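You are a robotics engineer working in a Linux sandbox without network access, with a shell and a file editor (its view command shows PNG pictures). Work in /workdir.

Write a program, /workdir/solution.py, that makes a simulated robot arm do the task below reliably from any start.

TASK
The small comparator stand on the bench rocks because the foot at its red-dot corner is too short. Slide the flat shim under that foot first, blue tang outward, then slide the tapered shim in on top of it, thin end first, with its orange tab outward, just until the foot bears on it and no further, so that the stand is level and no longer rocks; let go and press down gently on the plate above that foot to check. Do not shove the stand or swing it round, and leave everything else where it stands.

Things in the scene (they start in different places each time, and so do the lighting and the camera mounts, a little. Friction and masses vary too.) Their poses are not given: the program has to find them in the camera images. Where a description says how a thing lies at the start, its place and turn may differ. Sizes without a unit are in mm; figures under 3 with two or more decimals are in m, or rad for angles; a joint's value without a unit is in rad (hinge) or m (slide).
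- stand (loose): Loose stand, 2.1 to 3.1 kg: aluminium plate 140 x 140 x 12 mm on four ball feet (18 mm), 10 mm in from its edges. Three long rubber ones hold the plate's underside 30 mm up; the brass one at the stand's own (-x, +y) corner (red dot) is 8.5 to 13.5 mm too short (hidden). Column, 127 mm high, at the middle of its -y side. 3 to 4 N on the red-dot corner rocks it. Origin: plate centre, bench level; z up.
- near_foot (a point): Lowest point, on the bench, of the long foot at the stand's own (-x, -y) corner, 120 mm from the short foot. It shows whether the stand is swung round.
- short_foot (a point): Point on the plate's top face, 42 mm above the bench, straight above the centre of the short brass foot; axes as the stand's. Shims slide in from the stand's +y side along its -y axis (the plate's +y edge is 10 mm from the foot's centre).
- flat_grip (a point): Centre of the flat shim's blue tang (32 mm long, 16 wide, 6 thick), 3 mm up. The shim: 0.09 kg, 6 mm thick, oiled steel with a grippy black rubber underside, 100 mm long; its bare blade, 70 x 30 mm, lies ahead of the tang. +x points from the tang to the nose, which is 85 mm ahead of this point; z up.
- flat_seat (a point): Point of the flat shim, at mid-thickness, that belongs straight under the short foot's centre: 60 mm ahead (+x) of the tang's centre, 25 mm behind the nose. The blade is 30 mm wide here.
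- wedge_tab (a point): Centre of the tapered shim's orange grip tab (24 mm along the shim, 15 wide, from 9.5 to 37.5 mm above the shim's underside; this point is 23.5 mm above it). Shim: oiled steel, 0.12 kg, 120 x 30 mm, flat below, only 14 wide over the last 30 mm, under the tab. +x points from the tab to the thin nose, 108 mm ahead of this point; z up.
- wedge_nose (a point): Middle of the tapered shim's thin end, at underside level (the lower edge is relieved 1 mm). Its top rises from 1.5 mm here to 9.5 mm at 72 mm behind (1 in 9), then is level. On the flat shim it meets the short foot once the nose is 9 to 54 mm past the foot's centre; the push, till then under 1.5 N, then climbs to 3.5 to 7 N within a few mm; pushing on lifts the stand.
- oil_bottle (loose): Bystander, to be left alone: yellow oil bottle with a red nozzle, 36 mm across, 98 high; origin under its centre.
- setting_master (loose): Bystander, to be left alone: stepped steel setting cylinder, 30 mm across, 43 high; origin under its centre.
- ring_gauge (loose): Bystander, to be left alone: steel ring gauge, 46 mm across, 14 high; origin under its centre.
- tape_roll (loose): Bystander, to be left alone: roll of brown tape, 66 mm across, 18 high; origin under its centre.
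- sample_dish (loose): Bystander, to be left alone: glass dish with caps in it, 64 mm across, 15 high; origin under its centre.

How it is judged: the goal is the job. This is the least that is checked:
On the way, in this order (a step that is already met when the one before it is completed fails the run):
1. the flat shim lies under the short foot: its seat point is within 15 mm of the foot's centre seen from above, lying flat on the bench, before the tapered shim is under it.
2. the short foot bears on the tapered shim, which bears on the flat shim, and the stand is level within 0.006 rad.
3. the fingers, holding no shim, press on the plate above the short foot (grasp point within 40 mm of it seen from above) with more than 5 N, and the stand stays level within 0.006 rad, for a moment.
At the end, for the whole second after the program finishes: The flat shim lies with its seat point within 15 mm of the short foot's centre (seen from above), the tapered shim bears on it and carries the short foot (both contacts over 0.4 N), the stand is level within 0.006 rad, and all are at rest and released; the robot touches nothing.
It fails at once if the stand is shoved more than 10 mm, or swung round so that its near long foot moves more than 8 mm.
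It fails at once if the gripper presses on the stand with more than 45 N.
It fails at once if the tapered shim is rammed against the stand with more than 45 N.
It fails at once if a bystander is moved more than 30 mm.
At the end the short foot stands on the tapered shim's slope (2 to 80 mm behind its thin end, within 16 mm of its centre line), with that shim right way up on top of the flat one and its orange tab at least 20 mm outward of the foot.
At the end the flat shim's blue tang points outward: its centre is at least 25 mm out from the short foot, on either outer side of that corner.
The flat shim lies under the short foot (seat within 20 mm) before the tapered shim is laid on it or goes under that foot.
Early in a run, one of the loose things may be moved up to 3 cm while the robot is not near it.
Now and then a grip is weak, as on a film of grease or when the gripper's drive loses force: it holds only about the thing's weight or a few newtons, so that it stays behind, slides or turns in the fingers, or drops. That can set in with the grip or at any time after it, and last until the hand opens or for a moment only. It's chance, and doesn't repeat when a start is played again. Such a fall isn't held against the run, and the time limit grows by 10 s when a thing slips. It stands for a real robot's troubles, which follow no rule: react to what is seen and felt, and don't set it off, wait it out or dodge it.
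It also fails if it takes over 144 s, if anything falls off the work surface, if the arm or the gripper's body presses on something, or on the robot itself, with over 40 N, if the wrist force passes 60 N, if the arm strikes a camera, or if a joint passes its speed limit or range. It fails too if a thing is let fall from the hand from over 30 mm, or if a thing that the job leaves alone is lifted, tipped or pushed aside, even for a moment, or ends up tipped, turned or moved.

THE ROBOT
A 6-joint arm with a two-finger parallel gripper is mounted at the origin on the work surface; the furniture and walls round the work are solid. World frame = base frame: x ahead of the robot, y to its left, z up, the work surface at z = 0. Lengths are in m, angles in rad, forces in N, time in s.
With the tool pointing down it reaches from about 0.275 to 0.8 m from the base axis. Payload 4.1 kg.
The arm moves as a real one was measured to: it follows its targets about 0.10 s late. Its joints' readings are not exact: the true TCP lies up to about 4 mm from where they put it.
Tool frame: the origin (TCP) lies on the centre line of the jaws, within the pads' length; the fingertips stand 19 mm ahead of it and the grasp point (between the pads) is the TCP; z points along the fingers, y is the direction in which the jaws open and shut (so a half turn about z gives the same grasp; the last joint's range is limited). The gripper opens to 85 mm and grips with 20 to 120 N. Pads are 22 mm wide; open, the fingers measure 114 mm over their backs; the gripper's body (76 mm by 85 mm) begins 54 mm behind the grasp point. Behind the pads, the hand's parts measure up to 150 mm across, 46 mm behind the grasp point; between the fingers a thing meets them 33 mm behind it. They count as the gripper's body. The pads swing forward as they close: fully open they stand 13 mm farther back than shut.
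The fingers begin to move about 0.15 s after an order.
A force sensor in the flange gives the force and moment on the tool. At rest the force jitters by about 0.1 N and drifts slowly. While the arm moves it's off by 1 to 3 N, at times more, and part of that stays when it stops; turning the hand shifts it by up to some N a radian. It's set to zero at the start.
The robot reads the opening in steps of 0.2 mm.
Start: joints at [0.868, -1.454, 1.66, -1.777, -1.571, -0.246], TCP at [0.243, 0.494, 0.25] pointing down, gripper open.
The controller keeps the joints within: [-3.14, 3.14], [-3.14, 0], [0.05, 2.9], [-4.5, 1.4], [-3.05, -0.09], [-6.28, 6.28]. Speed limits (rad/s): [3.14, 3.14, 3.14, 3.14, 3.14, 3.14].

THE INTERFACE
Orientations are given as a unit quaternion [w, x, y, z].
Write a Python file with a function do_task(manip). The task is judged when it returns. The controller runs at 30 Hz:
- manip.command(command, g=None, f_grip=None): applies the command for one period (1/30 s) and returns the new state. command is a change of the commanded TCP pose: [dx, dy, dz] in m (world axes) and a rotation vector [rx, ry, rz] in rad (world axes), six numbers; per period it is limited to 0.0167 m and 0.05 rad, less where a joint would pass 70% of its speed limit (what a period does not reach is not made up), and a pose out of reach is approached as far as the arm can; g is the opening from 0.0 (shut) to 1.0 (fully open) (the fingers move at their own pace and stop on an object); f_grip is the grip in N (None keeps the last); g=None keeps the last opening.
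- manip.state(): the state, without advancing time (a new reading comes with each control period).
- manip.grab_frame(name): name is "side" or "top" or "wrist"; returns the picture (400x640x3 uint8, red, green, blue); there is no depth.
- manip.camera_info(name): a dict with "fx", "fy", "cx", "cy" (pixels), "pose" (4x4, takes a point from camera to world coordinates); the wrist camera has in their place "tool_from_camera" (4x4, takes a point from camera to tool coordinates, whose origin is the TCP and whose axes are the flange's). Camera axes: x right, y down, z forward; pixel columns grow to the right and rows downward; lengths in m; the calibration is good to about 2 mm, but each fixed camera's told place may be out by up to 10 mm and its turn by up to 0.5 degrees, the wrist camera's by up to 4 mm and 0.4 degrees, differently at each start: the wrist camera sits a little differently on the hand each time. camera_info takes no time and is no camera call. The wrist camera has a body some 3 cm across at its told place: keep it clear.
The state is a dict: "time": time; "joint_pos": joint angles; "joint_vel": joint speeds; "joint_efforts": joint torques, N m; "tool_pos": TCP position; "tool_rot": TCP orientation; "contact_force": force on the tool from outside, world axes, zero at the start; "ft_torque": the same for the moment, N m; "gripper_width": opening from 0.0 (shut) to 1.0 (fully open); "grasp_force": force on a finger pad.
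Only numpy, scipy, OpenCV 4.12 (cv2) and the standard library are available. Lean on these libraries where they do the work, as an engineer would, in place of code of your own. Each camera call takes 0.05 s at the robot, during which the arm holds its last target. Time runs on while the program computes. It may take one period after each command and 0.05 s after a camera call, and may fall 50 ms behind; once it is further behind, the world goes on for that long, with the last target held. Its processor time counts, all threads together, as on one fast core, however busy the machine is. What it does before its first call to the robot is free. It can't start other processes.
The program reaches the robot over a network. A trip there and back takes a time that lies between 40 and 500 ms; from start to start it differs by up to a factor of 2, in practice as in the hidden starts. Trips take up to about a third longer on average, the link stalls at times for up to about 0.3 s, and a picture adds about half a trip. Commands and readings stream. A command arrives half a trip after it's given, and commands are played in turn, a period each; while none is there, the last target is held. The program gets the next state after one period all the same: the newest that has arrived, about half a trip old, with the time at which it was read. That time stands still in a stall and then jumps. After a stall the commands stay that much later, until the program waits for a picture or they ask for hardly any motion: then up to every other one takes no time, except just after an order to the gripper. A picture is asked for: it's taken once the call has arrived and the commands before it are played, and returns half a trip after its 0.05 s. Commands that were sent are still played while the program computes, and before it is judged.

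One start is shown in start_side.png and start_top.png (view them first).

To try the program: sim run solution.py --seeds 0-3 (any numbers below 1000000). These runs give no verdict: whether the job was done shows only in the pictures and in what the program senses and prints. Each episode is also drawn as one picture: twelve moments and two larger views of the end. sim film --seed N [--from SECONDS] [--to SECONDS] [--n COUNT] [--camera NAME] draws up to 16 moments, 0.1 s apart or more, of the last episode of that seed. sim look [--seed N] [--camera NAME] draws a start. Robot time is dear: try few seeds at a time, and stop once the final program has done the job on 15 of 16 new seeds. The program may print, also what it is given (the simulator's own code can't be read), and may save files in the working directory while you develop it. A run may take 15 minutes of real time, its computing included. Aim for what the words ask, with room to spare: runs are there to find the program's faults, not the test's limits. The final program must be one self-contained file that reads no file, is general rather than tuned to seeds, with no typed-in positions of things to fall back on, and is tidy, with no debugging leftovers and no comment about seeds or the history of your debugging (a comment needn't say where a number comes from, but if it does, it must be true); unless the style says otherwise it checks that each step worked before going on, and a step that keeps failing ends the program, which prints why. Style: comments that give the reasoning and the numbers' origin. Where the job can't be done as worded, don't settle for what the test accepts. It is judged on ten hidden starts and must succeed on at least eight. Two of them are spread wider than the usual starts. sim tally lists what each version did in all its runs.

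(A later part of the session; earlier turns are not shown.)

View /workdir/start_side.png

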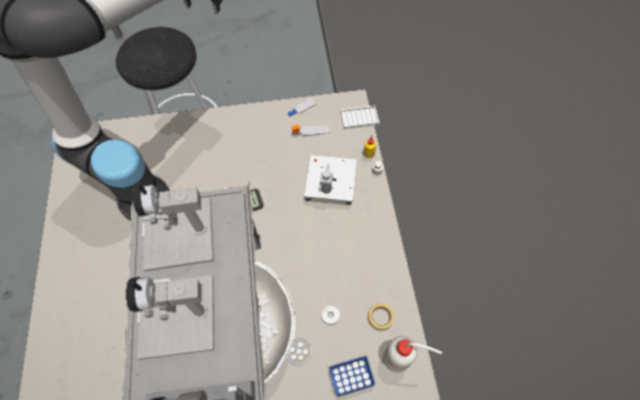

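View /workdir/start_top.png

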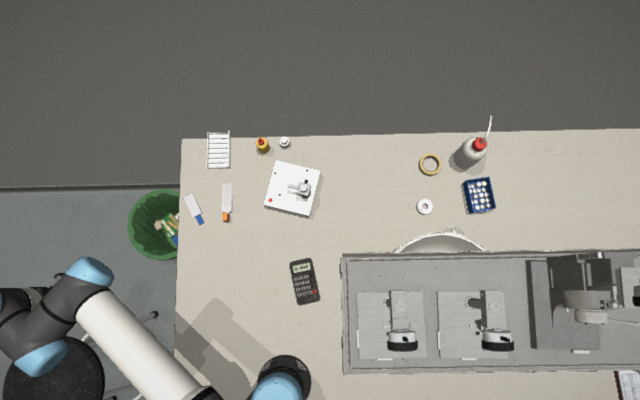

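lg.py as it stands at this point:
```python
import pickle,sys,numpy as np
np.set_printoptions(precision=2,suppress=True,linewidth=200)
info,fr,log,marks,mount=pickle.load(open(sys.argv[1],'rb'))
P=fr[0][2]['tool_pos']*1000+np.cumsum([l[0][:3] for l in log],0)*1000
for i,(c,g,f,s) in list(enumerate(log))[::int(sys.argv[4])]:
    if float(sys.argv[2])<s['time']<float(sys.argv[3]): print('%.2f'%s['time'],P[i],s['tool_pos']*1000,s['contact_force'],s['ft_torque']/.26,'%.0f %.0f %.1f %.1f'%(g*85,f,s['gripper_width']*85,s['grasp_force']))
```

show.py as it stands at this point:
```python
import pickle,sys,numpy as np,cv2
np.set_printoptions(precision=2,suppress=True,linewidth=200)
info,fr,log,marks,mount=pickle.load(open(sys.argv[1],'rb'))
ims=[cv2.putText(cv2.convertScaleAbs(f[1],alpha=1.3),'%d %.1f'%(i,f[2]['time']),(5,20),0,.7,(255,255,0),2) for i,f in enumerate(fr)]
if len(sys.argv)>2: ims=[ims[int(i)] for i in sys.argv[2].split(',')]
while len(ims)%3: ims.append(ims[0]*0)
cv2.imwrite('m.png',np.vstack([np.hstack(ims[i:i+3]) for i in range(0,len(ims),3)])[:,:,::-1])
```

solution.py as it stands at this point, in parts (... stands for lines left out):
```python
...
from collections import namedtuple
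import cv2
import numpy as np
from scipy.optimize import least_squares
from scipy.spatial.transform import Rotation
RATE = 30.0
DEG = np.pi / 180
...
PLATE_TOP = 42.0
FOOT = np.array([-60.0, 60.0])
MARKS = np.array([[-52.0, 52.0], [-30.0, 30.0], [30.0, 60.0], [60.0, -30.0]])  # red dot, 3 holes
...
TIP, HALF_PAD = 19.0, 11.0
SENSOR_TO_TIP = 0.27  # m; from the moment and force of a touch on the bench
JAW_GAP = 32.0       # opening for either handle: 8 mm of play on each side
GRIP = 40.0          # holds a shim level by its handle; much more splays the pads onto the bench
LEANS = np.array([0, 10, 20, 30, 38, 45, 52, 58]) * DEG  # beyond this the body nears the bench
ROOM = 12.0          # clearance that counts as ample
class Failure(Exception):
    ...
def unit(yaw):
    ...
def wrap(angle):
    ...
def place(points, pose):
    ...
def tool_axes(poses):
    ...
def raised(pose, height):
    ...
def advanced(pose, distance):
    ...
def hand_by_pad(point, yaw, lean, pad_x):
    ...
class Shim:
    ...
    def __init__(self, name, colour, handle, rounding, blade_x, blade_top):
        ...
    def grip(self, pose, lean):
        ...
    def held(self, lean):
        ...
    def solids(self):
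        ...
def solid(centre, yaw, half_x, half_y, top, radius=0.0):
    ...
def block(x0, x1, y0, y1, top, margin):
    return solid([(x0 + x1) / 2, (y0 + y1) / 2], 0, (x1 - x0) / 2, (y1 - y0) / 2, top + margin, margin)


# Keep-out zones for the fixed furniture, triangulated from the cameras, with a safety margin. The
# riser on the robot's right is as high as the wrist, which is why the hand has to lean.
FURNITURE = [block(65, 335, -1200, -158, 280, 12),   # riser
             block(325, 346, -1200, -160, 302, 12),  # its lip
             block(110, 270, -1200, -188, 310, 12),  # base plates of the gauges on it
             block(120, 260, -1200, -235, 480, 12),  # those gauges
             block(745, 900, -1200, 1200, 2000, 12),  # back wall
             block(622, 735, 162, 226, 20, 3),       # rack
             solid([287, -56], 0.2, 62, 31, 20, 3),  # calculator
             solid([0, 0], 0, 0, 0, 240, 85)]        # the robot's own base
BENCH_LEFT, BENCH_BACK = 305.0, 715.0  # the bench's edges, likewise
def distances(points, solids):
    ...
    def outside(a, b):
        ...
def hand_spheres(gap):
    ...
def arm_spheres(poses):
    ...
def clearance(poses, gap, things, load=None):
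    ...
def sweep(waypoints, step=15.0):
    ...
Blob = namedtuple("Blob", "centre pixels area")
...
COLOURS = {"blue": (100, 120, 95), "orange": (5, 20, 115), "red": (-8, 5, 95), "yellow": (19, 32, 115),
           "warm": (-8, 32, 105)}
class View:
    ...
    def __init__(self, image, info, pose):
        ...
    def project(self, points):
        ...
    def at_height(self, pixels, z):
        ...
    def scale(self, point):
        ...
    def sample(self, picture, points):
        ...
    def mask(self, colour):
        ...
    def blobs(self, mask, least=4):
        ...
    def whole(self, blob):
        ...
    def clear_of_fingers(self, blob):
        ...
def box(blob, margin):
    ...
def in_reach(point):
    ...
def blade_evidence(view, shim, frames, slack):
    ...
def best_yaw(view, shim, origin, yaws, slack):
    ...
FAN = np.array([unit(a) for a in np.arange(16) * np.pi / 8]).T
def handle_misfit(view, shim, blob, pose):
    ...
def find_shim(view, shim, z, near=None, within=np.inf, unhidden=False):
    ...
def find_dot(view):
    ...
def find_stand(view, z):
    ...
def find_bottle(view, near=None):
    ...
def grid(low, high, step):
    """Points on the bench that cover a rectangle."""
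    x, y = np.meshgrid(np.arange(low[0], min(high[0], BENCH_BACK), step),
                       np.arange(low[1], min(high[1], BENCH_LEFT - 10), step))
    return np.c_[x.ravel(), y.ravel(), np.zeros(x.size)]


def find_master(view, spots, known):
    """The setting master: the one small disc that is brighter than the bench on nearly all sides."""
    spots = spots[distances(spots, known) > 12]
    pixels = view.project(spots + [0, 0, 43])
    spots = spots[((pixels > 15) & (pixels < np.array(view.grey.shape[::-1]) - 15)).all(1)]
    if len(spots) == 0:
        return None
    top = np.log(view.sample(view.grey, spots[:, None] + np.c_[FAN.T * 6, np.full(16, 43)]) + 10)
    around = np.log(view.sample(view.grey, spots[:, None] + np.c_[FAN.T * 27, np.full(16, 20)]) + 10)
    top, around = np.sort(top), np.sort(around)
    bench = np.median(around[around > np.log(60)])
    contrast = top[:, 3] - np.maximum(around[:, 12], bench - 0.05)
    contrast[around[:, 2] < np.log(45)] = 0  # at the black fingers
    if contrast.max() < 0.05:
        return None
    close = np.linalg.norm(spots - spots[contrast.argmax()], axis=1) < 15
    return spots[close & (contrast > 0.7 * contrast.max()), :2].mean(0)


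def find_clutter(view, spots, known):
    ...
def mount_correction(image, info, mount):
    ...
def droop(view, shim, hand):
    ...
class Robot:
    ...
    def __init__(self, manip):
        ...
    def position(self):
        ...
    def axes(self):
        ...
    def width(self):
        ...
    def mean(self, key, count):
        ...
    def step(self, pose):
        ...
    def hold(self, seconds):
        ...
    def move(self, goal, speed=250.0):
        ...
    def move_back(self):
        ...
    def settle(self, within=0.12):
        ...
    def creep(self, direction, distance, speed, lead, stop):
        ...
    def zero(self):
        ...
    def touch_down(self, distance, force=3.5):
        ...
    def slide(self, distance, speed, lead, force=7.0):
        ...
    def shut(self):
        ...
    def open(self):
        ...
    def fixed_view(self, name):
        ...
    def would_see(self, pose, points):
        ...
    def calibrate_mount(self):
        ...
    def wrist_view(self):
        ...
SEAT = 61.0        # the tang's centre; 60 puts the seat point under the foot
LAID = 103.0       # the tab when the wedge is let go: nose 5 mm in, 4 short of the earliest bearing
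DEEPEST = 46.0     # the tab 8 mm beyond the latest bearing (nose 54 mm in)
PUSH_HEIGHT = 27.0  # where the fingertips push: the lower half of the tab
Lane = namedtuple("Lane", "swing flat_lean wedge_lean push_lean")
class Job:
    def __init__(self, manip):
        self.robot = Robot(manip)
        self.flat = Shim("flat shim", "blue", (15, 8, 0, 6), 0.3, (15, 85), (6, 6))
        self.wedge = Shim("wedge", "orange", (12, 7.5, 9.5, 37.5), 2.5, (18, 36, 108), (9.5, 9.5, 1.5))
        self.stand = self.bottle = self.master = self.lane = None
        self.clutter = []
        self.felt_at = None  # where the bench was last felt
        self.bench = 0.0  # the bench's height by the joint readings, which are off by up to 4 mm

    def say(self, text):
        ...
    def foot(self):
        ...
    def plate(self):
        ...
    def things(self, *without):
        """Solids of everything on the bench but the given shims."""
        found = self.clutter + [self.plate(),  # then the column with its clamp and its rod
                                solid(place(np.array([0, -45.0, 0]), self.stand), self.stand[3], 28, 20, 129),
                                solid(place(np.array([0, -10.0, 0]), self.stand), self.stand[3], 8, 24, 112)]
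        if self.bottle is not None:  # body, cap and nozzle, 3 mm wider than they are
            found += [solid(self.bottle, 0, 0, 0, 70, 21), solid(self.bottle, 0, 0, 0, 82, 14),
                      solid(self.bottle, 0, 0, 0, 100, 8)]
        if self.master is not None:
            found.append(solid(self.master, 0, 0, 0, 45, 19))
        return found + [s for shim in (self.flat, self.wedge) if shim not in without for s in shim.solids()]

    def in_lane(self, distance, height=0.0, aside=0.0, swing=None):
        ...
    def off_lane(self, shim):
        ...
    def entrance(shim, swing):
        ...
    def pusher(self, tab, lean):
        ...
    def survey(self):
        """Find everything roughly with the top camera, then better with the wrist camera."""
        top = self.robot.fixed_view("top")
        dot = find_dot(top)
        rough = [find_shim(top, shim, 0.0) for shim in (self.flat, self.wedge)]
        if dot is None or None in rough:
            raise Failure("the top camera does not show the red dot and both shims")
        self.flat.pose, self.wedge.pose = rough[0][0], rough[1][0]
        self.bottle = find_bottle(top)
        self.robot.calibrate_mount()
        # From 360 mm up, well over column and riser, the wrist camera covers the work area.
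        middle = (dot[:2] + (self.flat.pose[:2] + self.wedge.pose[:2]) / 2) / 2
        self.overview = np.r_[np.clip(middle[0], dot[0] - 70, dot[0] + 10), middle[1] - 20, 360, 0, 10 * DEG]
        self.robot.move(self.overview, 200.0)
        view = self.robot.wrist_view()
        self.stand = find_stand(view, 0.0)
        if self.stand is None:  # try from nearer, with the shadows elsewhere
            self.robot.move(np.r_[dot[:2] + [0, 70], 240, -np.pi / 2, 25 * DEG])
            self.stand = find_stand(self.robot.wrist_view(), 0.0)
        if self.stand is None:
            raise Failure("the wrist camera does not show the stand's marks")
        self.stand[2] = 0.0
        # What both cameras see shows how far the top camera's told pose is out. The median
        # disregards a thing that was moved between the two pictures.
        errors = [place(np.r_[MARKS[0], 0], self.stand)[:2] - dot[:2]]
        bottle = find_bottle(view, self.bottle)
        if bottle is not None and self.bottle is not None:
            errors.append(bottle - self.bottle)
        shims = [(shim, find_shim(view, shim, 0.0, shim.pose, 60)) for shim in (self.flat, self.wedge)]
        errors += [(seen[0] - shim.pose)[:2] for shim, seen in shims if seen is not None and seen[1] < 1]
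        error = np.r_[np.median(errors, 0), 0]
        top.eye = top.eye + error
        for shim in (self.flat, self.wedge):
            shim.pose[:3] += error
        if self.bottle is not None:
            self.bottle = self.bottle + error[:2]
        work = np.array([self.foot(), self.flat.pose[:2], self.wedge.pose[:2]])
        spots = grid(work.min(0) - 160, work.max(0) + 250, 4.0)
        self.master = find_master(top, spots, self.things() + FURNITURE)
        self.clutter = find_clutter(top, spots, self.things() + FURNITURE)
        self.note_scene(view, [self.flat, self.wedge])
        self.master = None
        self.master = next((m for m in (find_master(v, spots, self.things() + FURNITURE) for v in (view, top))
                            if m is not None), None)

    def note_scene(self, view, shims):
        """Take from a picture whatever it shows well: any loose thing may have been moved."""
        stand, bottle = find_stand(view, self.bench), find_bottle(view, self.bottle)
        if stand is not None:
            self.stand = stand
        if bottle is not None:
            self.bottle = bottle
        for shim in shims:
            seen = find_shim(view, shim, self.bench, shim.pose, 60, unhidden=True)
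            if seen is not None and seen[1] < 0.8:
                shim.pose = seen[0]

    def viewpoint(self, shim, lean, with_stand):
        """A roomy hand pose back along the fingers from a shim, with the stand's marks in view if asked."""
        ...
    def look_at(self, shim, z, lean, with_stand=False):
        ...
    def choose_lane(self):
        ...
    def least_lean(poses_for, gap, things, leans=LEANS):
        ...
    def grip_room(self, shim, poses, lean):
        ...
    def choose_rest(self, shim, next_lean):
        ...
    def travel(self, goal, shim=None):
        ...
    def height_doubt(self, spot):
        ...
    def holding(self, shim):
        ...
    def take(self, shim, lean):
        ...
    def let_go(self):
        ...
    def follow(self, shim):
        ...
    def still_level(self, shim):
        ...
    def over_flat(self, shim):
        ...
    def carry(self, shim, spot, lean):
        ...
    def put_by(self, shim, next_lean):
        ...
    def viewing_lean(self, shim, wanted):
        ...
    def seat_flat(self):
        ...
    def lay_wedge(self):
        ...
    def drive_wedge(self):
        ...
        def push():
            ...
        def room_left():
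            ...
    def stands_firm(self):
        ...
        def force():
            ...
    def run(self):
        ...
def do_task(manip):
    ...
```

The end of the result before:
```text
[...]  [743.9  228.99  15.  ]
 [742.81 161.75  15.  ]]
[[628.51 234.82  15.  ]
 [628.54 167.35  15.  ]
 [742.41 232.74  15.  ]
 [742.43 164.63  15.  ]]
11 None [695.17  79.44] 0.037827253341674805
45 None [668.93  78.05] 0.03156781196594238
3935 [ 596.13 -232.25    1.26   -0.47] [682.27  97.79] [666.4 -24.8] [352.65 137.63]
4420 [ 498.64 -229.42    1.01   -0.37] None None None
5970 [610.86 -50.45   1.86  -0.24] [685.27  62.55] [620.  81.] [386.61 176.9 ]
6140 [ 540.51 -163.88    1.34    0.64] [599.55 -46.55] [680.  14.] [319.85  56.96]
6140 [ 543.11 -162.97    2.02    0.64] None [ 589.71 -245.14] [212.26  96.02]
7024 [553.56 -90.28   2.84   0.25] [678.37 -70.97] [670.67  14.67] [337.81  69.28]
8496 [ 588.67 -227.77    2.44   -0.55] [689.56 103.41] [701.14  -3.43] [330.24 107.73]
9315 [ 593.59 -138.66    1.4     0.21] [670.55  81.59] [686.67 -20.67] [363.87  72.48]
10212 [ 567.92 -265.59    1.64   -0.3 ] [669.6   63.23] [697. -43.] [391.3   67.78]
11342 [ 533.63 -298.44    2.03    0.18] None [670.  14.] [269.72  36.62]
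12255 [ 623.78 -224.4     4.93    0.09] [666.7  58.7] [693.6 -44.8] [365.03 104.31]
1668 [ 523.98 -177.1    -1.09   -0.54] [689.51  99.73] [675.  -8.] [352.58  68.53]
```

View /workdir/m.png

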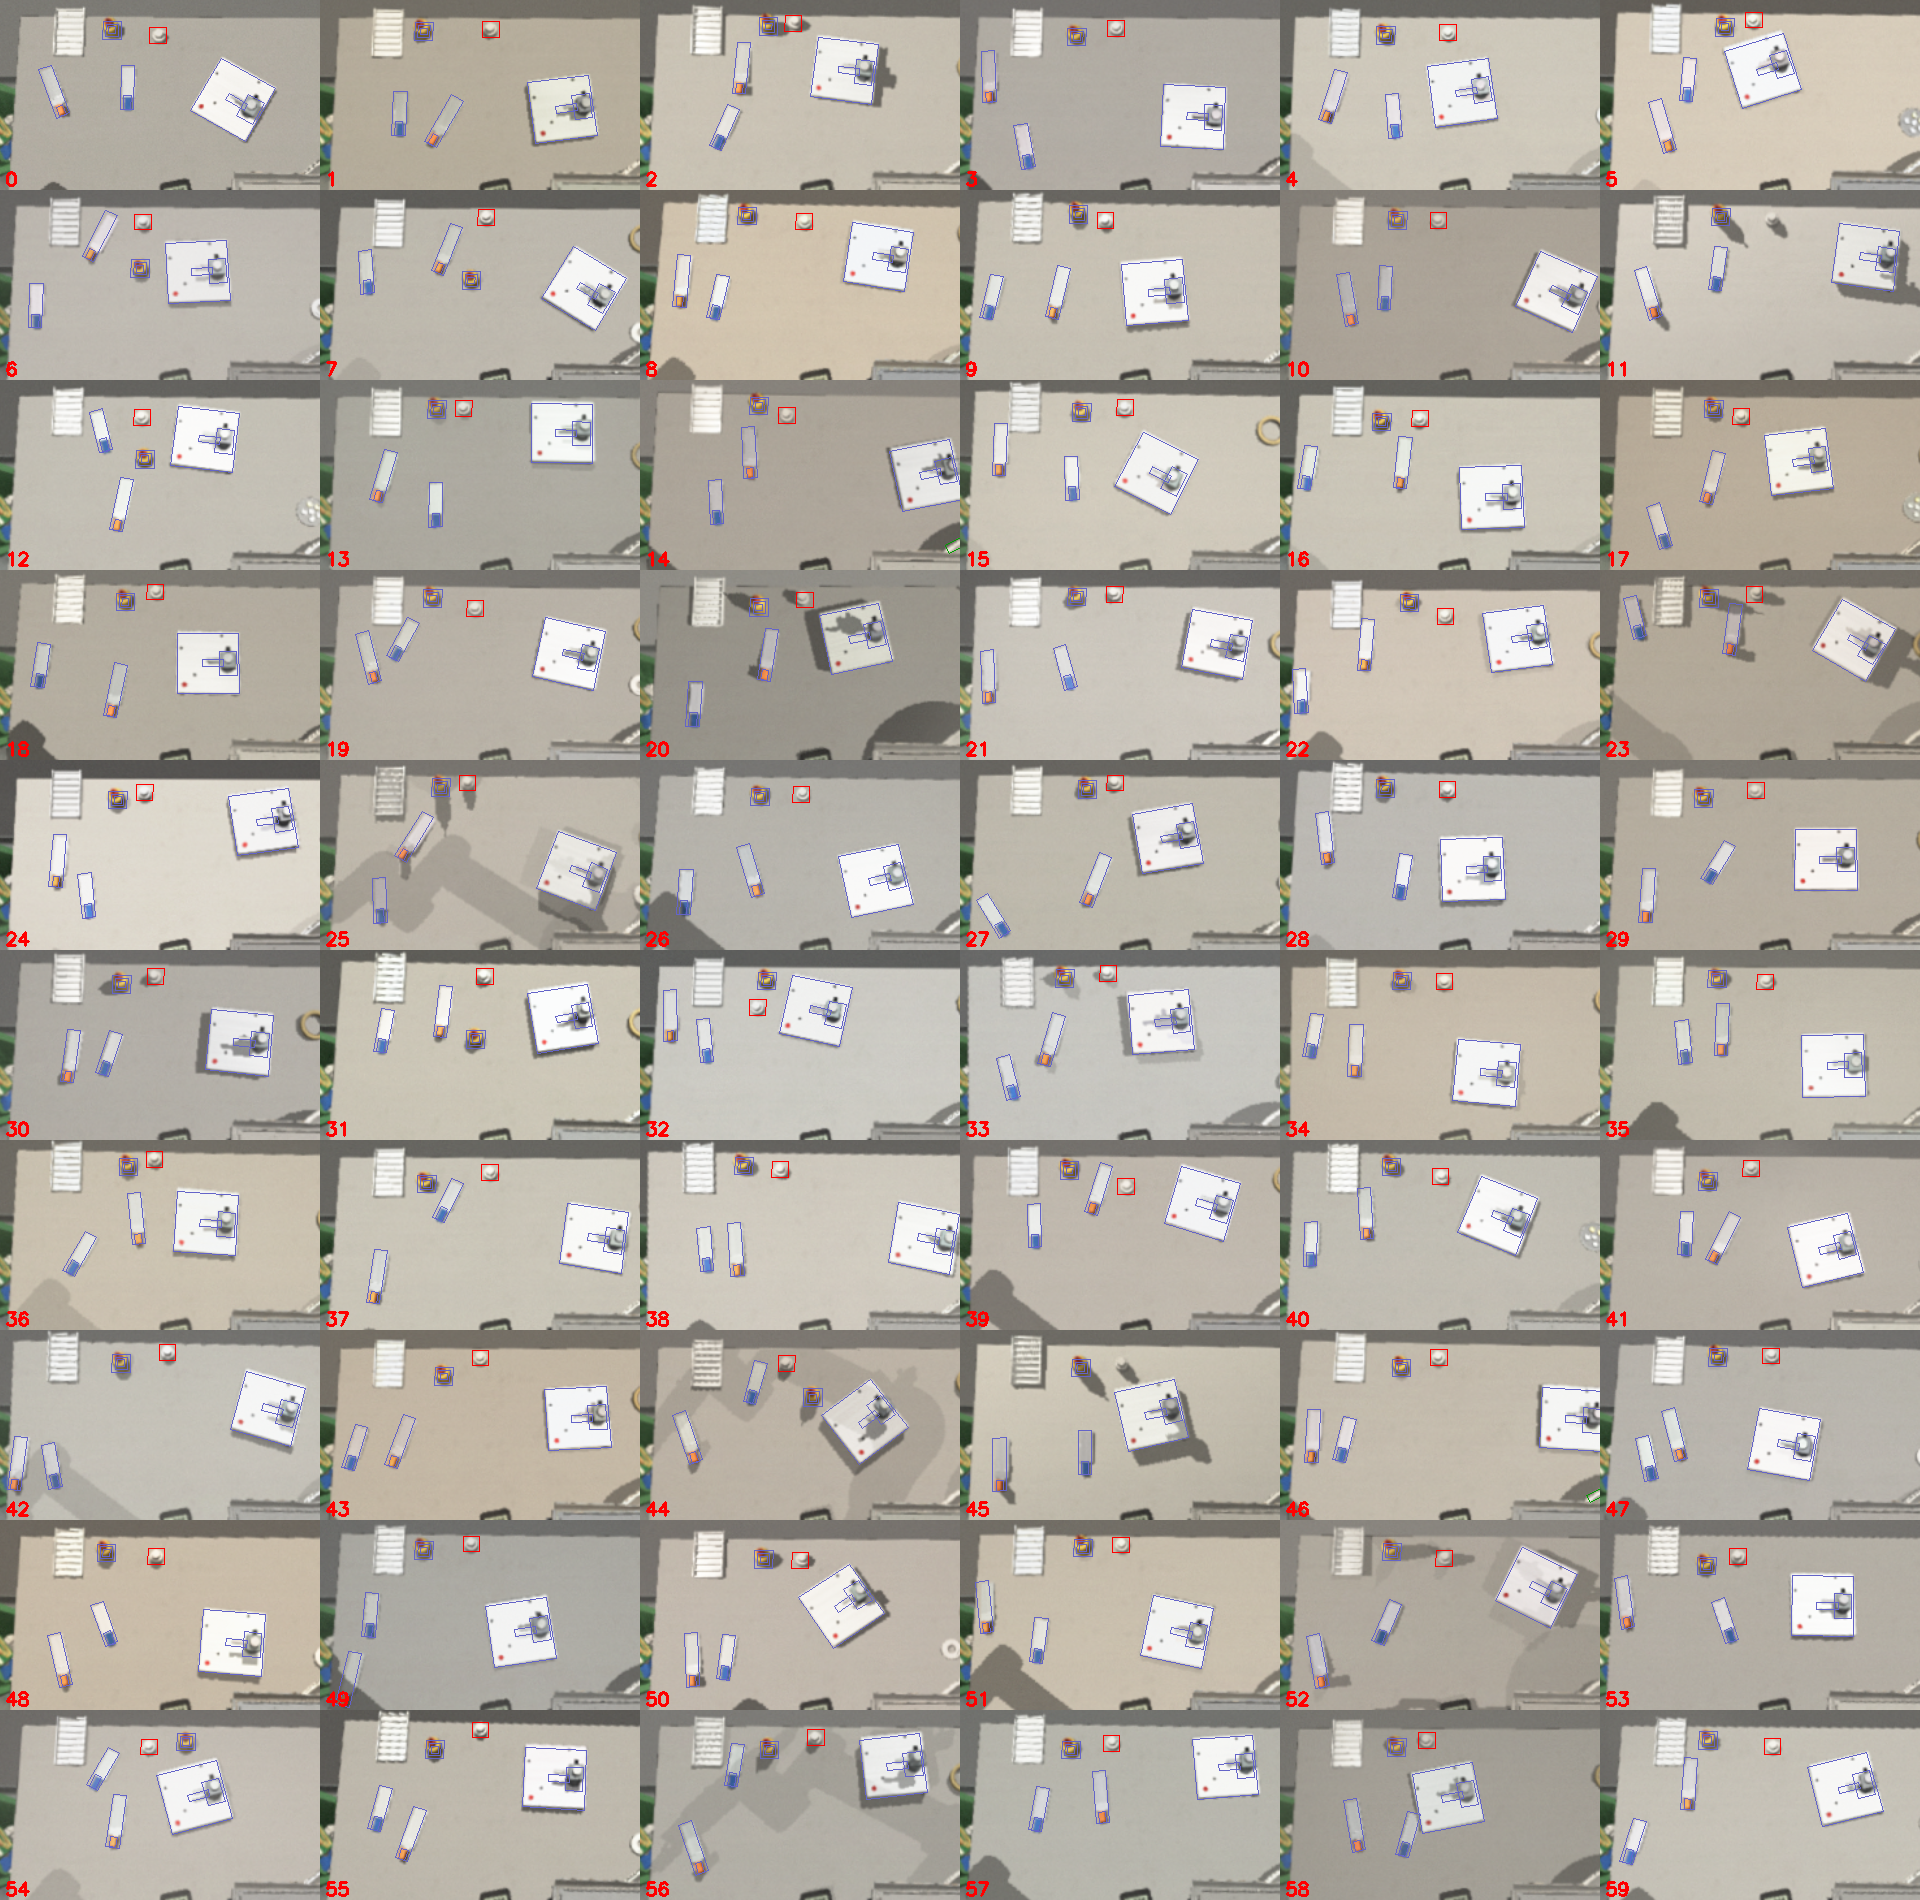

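```bash
cd /workdir; python3 - <<'E'
s=open('/workdir/solution.py').read()
def rep(a,b):
    global s
    assert s.count(a)>=1,a
    s=s.replace(a,b)
def between(a,b,new):
    global s
    i=s.index(a);j=s.index(b,i);s=s[:i]+new+s[j:]
rep("block(622, 735, 162, 226, 20, 3)","block(627, 744, 164, 233, 17, 3)")
between("        self.master = find_master(top","    def note_scene",'''        self.note_scene(view, [self.flat, self.wedge])
        self.note_master(top, spots, 0.05)
        if not self.masters:
            self.note_master(view, spots, 0.05)
        self.clutter = find_clutter(top, spots, self.things() + FURNITURE)

    def note_master(self, view, spots, contrast):
        """Keep clear of every place where the master shows, since a glint could pass for it."""
        column = view.at_height(view.project(place(np.array([0, -45.0, 115]), self.stand)), 43.0)
        seen = find_master(view, spots, self.things() + FURNITURE + [solid(column, 0, 0, 0, 43, 25)], contrast)
        if seen is not None:
            self.masters.append(seen)

''')
rep('''            if seen is not None and seen[1] < 0.8:
                shim.pose = seen[0]
''','''            if seen is not None and seen[1] < 0.8:
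                shim.pose = seen[0]
        if len(self.masters) == 1:
            self.note_master(view, grid(self.masters[0] - 36, self.masters[0] + 37, 4.0), 0.15)
''')
rep("def find_master(view, spots, known):","def find_master(view, spots, known, least_contrast):")
rep("if contrast.max() < 0.05:","if contrast.max() < least_contrast:")
rep("    if len(spots) == 0:\n        return None\n","    if len(spots) == 0:\n        return None\n")
rep("    bench = np.median(around[around > np.log(60)])\n","    bench = np.median(around[:, 8])\n")
rep('''        if self.master is not None:
            found.append(solid(self.master, 0, 0, 0, 45, 19))
''','''        found += [solid(master, 0, 0, 0, 45, 19) for master in self.masters]
''')
rep("self.stand = self.bottle = self.master = self.lane = None\n        self.clutter = []","self.stand = self.bottle = self.lane = self.overview = None\n        self.masters, self.clutter = [], []")
open('/workdir/solution.py','w').write(s)
E
./mkdev.sh; for s in 14 12 31 58; do sim run dev.py --seeds $s | grep -v -e printed -e '1 run'; done
```

```text
seed 14: ran (33.83 s, 0.37 s of it while the program computed)
  peaks (forces smoothed over 0.04 s; joint_speed as a share of its limit): {'wrist_N': 1.3, 'joint_speed': 0.7}
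       5.0 s  lane swung 0 deg, leans 58, 45 and 58 deg, room 12 mm
       7.6 s  lane swung 0 deg, leans 58, 45 and 58 deg, room 12 mm
      32.1 s  giving up: cannot feel the bench beside the tang
    d/r_13342.pkl mount [ 1.3 -0.6  0.7] bench 0.0 stand [ 5.3352e+02 -2.9867e+02  1.5200e+00  1.8000e-01]
seed 14 drawn, picture: /workdir/pics/film_17_14.png
seed 12: stopped at 51.97 s: the force at the wrist passed 60 N (51.97 s, 0.46 s of it while the program computed)
  peaks (forces smoothed over 0.04 s; joint_speed as a share of its limit): {'wrist_N': 60.06, 'joint_speed': 0.39}
       4.9 s  lane swung 64 deg, leans 20, 10 and 20 deg, room 13 mm
      21.1 s  flat shim put down by the lane
      44.3 s  flat shim seated: +0.6 mm along, 0.5 mm aside
      50.8 s  the wedge hangs 12 deg nose down
seed 12 drawn, picture: /workdir/pics/film_18_12.png
seed 31: ran (121.55 s, 0.68 s of it while the program computed)
  peaks (forces smoothed over 0.04 s; joint_speed as a share of its limit): {'wrist_N': 16.49, 'joint_speed': 0.59}
       5.0 s  lane swung 24 deg, leans 38, 30 and 38 deg, room 12 mm
      22.3 s  flat shim put down by the lane
      39.5 s  flat shim seated: +0.8 mm along, 1.1 mm aside
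      57.1 s  wedge laid: nose 5.9 mm in, 0.9 mm aside, fit 0.16
      58.9 s  push starts
      67.8 s  the foot bears: nose 39.6 mm in, push 1.6 N
      81.0 s  pressed with 5.7 N, and the corner gave 0.48 mm; top -0.37
      84.7 s  push starts
      86.6 s  the foot bears: nose 41.2 mm in, push 2.3 N
      99.6 s  pressed with 5.7 N, and the corner gave 0.46 mm; top -0.20
     103.3 s  push starts
     105.2 s  the foot bears: nose 43.5 mm in, push 2.9 N
     117.9 s  pressed with 5.5 N, and the corner gave 0.38 mm; top -0.06
     119.9 s  giving up: the stand still rocks
    d/r_14651.pkl mount [-1.8 -2.6 -0.2] bench -0.8 stand [ 5.9115e+02 -2.0330e+02  2.1800e+00  1.5000e-01]
seed 31 drawn, picture: /workdir/pics/film_19_31.png
seed 58: ran (62.8 s, 0.32 s of it while the program computed)
  peaks (forces smoothed over 0.04 s; joint_speed as a share of its limit): {'wrist_N': 26.97, 'joint_speed': 0.46}
       4.1 s  lane swung 0 deg, leans 0, 0 and 20 deg, room 16 mm
      16.9 s  flat shim put down by the lane
      28.5 s  flat shim seated: +0.4 mm along, 1.0 mm aside
      43.6 s  wedge laid: nose 5.9 mm in, 0.3 mm aside, fit 0.27
      45.3 s  push starts
      53.4 s  the foot bears: nose 44.5 mm in, push 1.7 N
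      59.5 s  pressed with 8.2 N, and the corner gave 0.50 mm; top -1.91
      61.3 s  done: nose 42.9 mm in, 1.1 mm aside
    d/r_15321.pkl mount [-2.   1.8 -0.4] bench 1.9 stand [ 5.5301e+02 -3.2630e+01  2.6800e+00  2.0000e-01]
seed 58 drawn, picture: /workdir/pics/film_20_58.png
```

```bash
cd /workdir; python3 lg.py d/r_13342.pkl 7 20 6 | cut -c1-60; python3 show.py d/r_13342.pkl; python3 - <<'E'
import pickle,numpy as np
np.set_printoptions(precision=2,suppress=True)
log=pickle.load(open('/workdir/d/r_13342.pkl','rb'))[2]
for l in log[::4]:
    if np.abs(l[3]['joint_vel']).max()>1.3: print(l[3]['time'],l[3]['joint_pos'],l[3]['joint_vel'])
E
ls -t d/r_* | head -5; sim film --seed 12 --from 47.5 --to 52 --n 12 --camera wrist; python3 lg.py d/r_14651.pkl 69 82 8
```

View /workdir/pics/part_12_0.png

```text
7.76 [431.64 170.39 108.17] [431.8  170.5  109.77] [0.2  0.2
7.97 [430.02 168.79  90.17] [431.8  170.51 109.78] [ 0.08  0
8.15 [428.09 166.87  68.68] [431.84 170.5  109.63] [0.58 0.5
8.35 [427.56 166.34  60.72] [431.88 169.66 100.03] [0.64 0.9
8.56 [427.56 166.34  40.61] [429.97 167.89  78.42] [ 0.93 -0
8.77 [427.56 166.34  26.24] [427.62 166.59  64.63] [-0.41  0
8.97 [427.56 166.34  26.24] [428.14 166.59  51.86] [ 0.7   0
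9.17 [427.56 166.34  26.24] [427.91 166.53  31.9 ] [ 0.91  0
9.36 [427.56 166.34  26.24] [427.95 166.53  28.36] [-0.24  0
9.56 [427.56 166.34  26.24] [427.98 166.55  28.38] [-0.2   0
9.75 [427.56 166.34  26.24] [428.01 166.53  28.41] [-0.12  0
9.96 [427.56 166.34  26.24] [427.98 166.55  28.38] [-0.44  0
10.17 [427.56 166.34  26.24] [428.01 166.54  28.41] [0.   0.
10.36 [427.56 166.34  26.24] [427.96 166.55  28.37] [-0.21  
10.56 [427.56 166.34  26.24] [428.02 166.56  28.4 ] [-0.46  
10.76 [427.56 166.34  26.24] [428.02 166.54  28.41] [-0.21  
10.96 [427.56 166.34  26.24] [427.99 166.59  28.41] [-0.04  
11.16 [427.56 166.34  26.24] [427.98 166.55  28.38] [-0.3   
11.36 [427.56 166.34  26.24] [428.01 166.54  28.4 ] [-0.29  
11.55 [427.56 166.34  26.24] [428.02 166.56  28.41] [-0.11  
11.74 [427.56 166.34  26.24] [427.99 166.55  28.39] [-0.24  
11.96 [427.56 166.34  26.24] [428.   166.56  28.38] [-0.25  
12.16 [427.56 166.34  26.24] [428.01 166.56  28.39] [-0.39  
12.37 [427.56 166.34  26.24] [428.   166.53  28.41] [-0.06  
12.56 [427.56 166.34  26.24] [427.99 166.53  28.37] [-0.41  
12.76 [427.56 166.34  26.24] [427.99 166.53  28.38] [-0.15  
12.96 [427.56 166.34  26.24] [428.   166.54  28.39] [-0.22  
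13.16 [427.56 166.34  26.24] [428.   166.55  28.38] [-0.16  
13.36 [427.56 166.34  26.24] [427.98 166.56  28.38] [-0.11  
13.54 [427.56 166.34  26.24] [428.02 166.52  28.41] [-0.13  
13.76 [427.56 166.34  26.24] [427.99 166.58  28.39] [-0.2   
13.97 [427.56 166.34  26.24] [428.   166.55  28.4 ] [-0.18  
14.16 [427.56 166.34  26.24] [428.01 166.54  28.4 ] [-0.12  
14.36 [427.56 166.34  26.24] [427.99 166.54  28.38] [-0.24  
14.57 [427.56 166.34  26.24] [428.02 166.57  28.42] [-0.24  
14.77 [427.56 166.34  26.24] [428.   166.55  28.39] [-0.09  
14.97 [427.56 166.34  26.24] [428.   166.56  28.4 ] [0.05 0.
15.17 [427.56 166.34  26.24] [428.   166.54  28.39] [-0.38  
15.35 [427.56 166.34  26.24] [428.   166.56  28.39] [-0.48  
15.57 [427.56 166.34  26.24] [428.   166.55  28.4 ] [-0.1   
15.76 [427.56 166.34  26.24] [428.01 166.57  28.41] [-0.19  
15.97 [427.56 166.34  26.24] [428.   166.54  28.39] [-0.16  
16.16 [427.56 166.34  26.24] [428.01 166.54  28.41] [-0.41  
16.37 [427.56 166.34  26.24] [428.01 166.54  28.4 ] [-0.29  
16.57 [427.56 166.34  26.24] [428.   166.55  28.4 ] [-0.08  
16.75 [427.56 166.34  26.24] [428.02 166.54  28.42] [-0.24  
16.95 [427.56 166.34  26.24] [428.01 166.53  28.4 ] [-0.34  
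17.16 [427.56 166.34  26.24] [428.   166.57  28.4 ] [-0.23  
17.36 [427.56 166.34  26.24] [428.01 166.54  28.4 ] [0.02 0.
17.56 [427.56 166.34  26.24] [427.99 166.55  28.38] [0.01 0.
17.76 [427.56 166.34  26.24] [428.   166.56  28.4 ] [-0.19  
17.95 [427.56 166.34  26.24] [428.   166.54  28.39] [-0.38  
18.16 [427.56 166.34  26.24] [428.   166.55  28.41] [-0.22  
18.34 [427.56 166.34  26.24] [428.   166.53  28.38] [-0.36  
18.57 [427.56 166.34  26.24] [428.   166.56  28.4 ] [-0.12  
18.76 [427.56 166.34  26.24] [428.   166.55  28.38] [-0.05  
18.96 [427.56 166.34  26.24] [428.   166.57  28.39] [-0.39  
19.16 [427.56 166.34  26.24] [428.   166.56  28.4 ] [-0.15  
19.37 [427.56 166.34  26.24] [427.98 166.56  28.39] [-0.05  
19.56 [427.56 166.34  26.24] [428.   166.54  28.4 ] [-0.41  
19.74 [427.56 166.34  26.24] [428.02 166.54  28.4 ] [-0.08  
19.96 [427.56 166.34  26.24] [428.02 166.56  28.41] [-0.09 -
8.35 [ 0.08 -1.54  2.22 -2.36 -1.57 -0.01] [-0.02 -0.17  0.9  -1.73  0.01  0.01]
8.4917 [ 0.08 -1.55  2.36 -2.65 -1.57 -0.  ] [-0.02  0.1   0.95 -2.17 -0.    0.02]
8.6167 [ 0.08 -1.52  2.47 -2.92 -1.57 -0.  ] [-0.01  0.39  0.75 -2.07 -0.01  0.02]
d/r_15321.pkl
d/r_14651.pkl
d/r_13342.pkl
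d/r_12255.pkl
d/r_11342.pkl
picture: /workdir/pics/part_1_12.png
69.10 [ 518.87 -145.16   79.46] [484.19 -91.16  75.58] [-2.99 -0.47  0.72] [3.77 2.6  0.04] 0 40 0.0 0.0
69.37 [ 518.87 -145.16   61.83] [ 514.54 -138.18   83.98] [-1.93 -3.08 -0.5 ] [4.15 2.76 0.04] 0 40 0.0 0.0
69.63 [ 518.87 -145.16   61.83] [ 518.88 -145.18   76.16] [-2.66 -1.58  0.59] [4.38 2.98 0.05] 0 40 0.0 0.0
69.90 [ 518.87 -145.16   61.83] [ 518.81 -145.18   61.94] [-1.93 -0.85  0.99] [4.52 3.1  0.01] 0 40 0.0 0.0
70.17 [ 518.87 -145.16   61.76] [ 518.86 -145.15   61.81] [-1.51 -0.86  0.66] [4.46 3.   0.01] 0 40 0.0 0.0
70.43 [ 518.87 -145.16   61.23] [ 518.83 -145.17   61.79] [-2.02 -0.99  0.74] [4.45 2.97 0.01] 0 40 0.0 0.0
70.69 [ 518.87 -145.16   61.02] [ 518.84 -145.19   61.68] [-1.74 -0.84  0.96] [4.48 2.98 0.02] 0 40 0.0 0.0
70.96 [ 518.87 -145.16   60.54] [ 518.86 -145.18   61.18] [-1.97 -1.25  0.82] [4.43 2.98 0.01] 0 40 0.0 0.0
71.23 [ 518.87 -145.16   60.27] [ 518.85 -145.2    60.96] [-2.1  -1.04  0.74] [ 4.45  2.97 -0.01] 0 40 0.0 0.0
71.51 [ 518.87 -145.16   59.84] [ 518.85 -145.2    60.44] [-2.33 -1.21  0.95] [4.46 3.02 0.04] 0 40 0.0 0.0
71.76 [ 518.87 -145.16   59.53] [ 518.87 -145.18   60.26] [-2.5  -0.95  1.01] [4.2  2.93 0.  ] 0 40 0.0 0.2
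72.04 [ 518.87 -145.16   59.53] [ 518.89 -145.23   59.98] [-3.21 -0.14  3.42] [ 2.88  2.31 -0.3 ] 0 40 -0.0 1.5
72.31 [ 518.87 -145.16   59.44] [ 518.9  -145.21   59.88] [-3.86  0.69  4.95] [ 2.41  2.06 -0.47] 0 40 -0.0 2.0
72.57 [ 518.87 -145.16   59.39] [ 518.89 -145.24   59.88] [-4.04  0.69  4.72] [ 2.29  2.06 -0.5 ] 0 40 -0.0 2.1
72.83 [ 518.87 -145.16   59.37] [ 518.9  -145.23   59.82] [-4.    0.71  5.72] [ 2.05  1.97 -0.58] 0 40 -0.0 2.3
73.08 [ 518.87 -145.16   59.35] [ 518.89 -145.24   59.79] [-4.36  0.47  5.78] [ 1.96  1.95 -0.63] 0 40 -0.0 2.4
73.37 [ 518.87 -145.16   59.33] [ 518.91 -145.23   59.82] [-4.64  1.03  5.84] [ 1.83  1.89 -0.65] 0 40 -0.0 2.5
73.62 [ 518.87 -145.16   59.33] [ 518.9  -145.23   59.79] [-4.47  0.92  5.93] [ 1.8   1.89 -0.67] 0 40 -0.0 2.6
73.90 [ 518.87 -145.16   59.31] [ 518.92 -145.24   59.79] [-4.54  0.67  6.11] [ 1.71  1.86 -0.67] 0 40 -0.0 2.6
74.17 [ 518.87 -145.16   59.31] [ 518.92 -145.23   59.8 ] [-4.32  0.99  6.12] [ 1.75  1.9  -0.71] 0 40 -0.0 2.7
74.44 [ 518.87 -145.16   59.3 ] [ 518.9  -145.21   59.78] [-4.35  0.92  6.05] [ 1.75  1.88 -0.72] 0 40 -0.0 2.7
74.70 [ 518.87 -145.16   59.3 ] [ 518.89 -145.23   59.77] [-4.38  1.23  6.36] [ 1.69  1.84 -0.69] 0 40 -0.0 2.7
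74.97 [ 518.87 -145.16   59.3 ] [ 518.91 -145.24   59.78] [-4.66  1.05  6.23] [ 1.66  1.81 -0.69] 0 40 -0.0 2.7
75.23 [ 518.87 -145.16   59.3 ] [ 518.91 -145.22   59.77] [-4.77  1.16  6.35] [ 1.68  1.82 -0.72] 0 40 -0.0 2.7
75.50 [ 518.87 -145.16   59.29] [ 518.92 -145.23   59.79] [-4.5   1.    6.29] [ 1.68  1.82 -0.7 ] 0 40 -0.0 2.7
75.76 [ 518.87 -145.16   59.29] [ 518.92 -145.22   59.76] [-4.44  0.97  6.25] [ 1.64  1.81 -0.69] 0 40 -0.0 2.7
76.04 [ 518.87 -145.16   59.29] [ 518.9  -145.24   59.79] [-4.49  0.78  6.23] [ 1.63  1.84 -0.71] 0 40 -0.0 2.7
76.31 [ 518.87 -145.16   59.29] [ 518.91 -145.24   59.79] [-4.66  1.08  6.29] [ 1.64  1.85 -0.76] 0 40 -0.0 2.7
76.58 [ 518.87 -145.16   59.29] [ 518.92 -145.21   59.76] [-4.62  0.92  6.42] [ 1.68  1.8  -0.71] 0 40 -0.0 2.7
76.83 [ 518.87 -145.16   59.29] [ 518.92 -145.24   59.77] [-4.7   1.11  6.31] [ 1.62  1.92 -0.69] 0 40 -0.0 2.7
77.11 [ 518.87 -145.16   59.29] [ 518.9  -145.24   59.76] [-4.56  1.17  6.41] [ 1.67  1.8  -0.7 ] 0 40 -0.0 2.8
77.38 [ 518.87 -145.16   59.29] [ 518.92 -145.23   59.78] [-4.39  1.26  6.42] [ 1.68  1.83 -0.72] 0 40 -0.0 2.8
77.62 [ 518.87 -145.16   59.29] [ 518.9  -145.24   59.78] [-4.65  1.47  6.43] [ 1.64  1.84 -0.7 ] 0 40 -0.0 2.8
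77.90 [ 518.87 -145.16   59.29] [ 518.91 -145.24   59.77] [-4.52  1.19  6.2 ] [ 1.63  1.84 -0.73] 0 40 -0.0 2.8
78.17 [ 518.87 -145.16   59.28] [ 518.91 -145.23   59.76] [-4.53  1.11  6.22] [ 1.63  1.84 -0.7 ] 0 40 -0.0 2.8
78.44 [ 518.87 -145.16   59.28] [ 518.91 -145.2    59.75] [-4.56  1.11  6.3 ] [ 1.68  1.81 -0.73] 0 40 -0.0 2.8
78.70 [ 518.87 -145.16   59.28] [ 518.93 -145.22   59.79] [-4.39  0.97  6.24] [ 1.64  1.82 -0.7 ] 0 40 -0.0 2.8
78.97 [ 518.87 -145.16   59.28] [ 518.91 -145.23   59.77] [-4.6   1.25  6.44] [ 1.59  1.82 -0.7 ] 0 40 -0.0 2.8
79.22 [ 518.87 -145.16   59.28] [ 518.9  -145.22   59.75] [-4.44  1.35  6.42] [ 1.61  1.82 -0.76] 0 40 -0.0 2.8
79.50 [ 518.87 -145.16   59.28] [ 518.93 -145.22   59.78] [-4.48  1.34  6.44] [ 1.65  1.8  -0.73] 0 40 -0.0 2.8
79.77 [ 518.87 -145.16   59.28] [ 518.91 -145.22   59.77] [-4.59  1.11  6.49] [ 1.63  1.82 -0.72] 0 40 -0.0 2.8
80.04 [ 518.87 -145.16   59.28] [ 518.91 -145.22   59.77] [-4.45  1.09  6.65] [ 1.61  1.85 -0.75] 0 40 -0.0 2.8
80.31 [ 518.87 -145.16   59.28] [ 518.92 -145.22   59.76] [-4.31  1.08  6.56] [ 1.63  1.78 -0.73] 0 40 -0.0 2.8
80.56 [ 518.87 -145.16   59.28] [ 518.92 -145.21   59.76] [-4.6   1.08  6.41] [ 1.62  1.82 -0.75] 0 40 -0.0 2.8
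80.84 [ 518.87 -145.16   59.28] [ 518.92 -145.23   59.77] [-4.48  1.25  6.54] [ 1.63  1.82 -0.75] 0 40 -0.0 2.8
81.09 [ 518.87 -145.16   62.05] [ 518.92 -145.24   59.8 ] [-4.66  1.13  6.16] [ 1.62  1.8  -0.74] 0 40 -0.0 2.8
81.37 [ 518.87 -145.16   82.32] [ 518.92 -145.23   59.75] [-4.58  0.98  6.4 ] [ 1.6   1.82 -0.73] 0 40 -0.0 2.8
81.62 [ 514.63 -138.64   90.24] [ 518.83 -145.17   63.95] [-2.27 -0.9   0.06] [4.6  3.12 0.  ] 32 40 0.0 0.0
81.90 [479.77 -85.05  98.15] [ 518.9  -145.2    84.43] [-1.94 -1.07  0.47] [4.28 2.94 0.  ] 32 40 0.0 0.0
```

```text
The path /workdir/pics/part_12_0.png does not exist. Please provide a valid path.
```

View /workdir/pics/part_1_12.png

```bash
cd /workdir; sim film --seed 12 --from 48 --to 52 --n 6 --camera side
```

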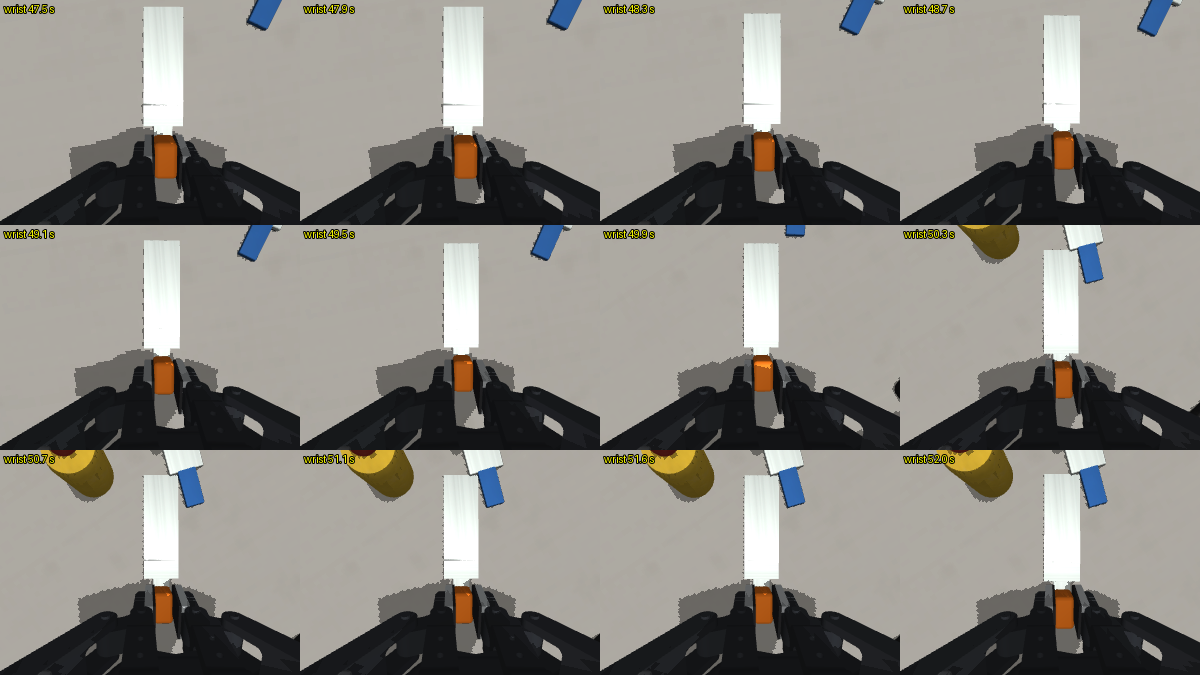

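```text
picture: /workdir/pics/part_2_12.png
```

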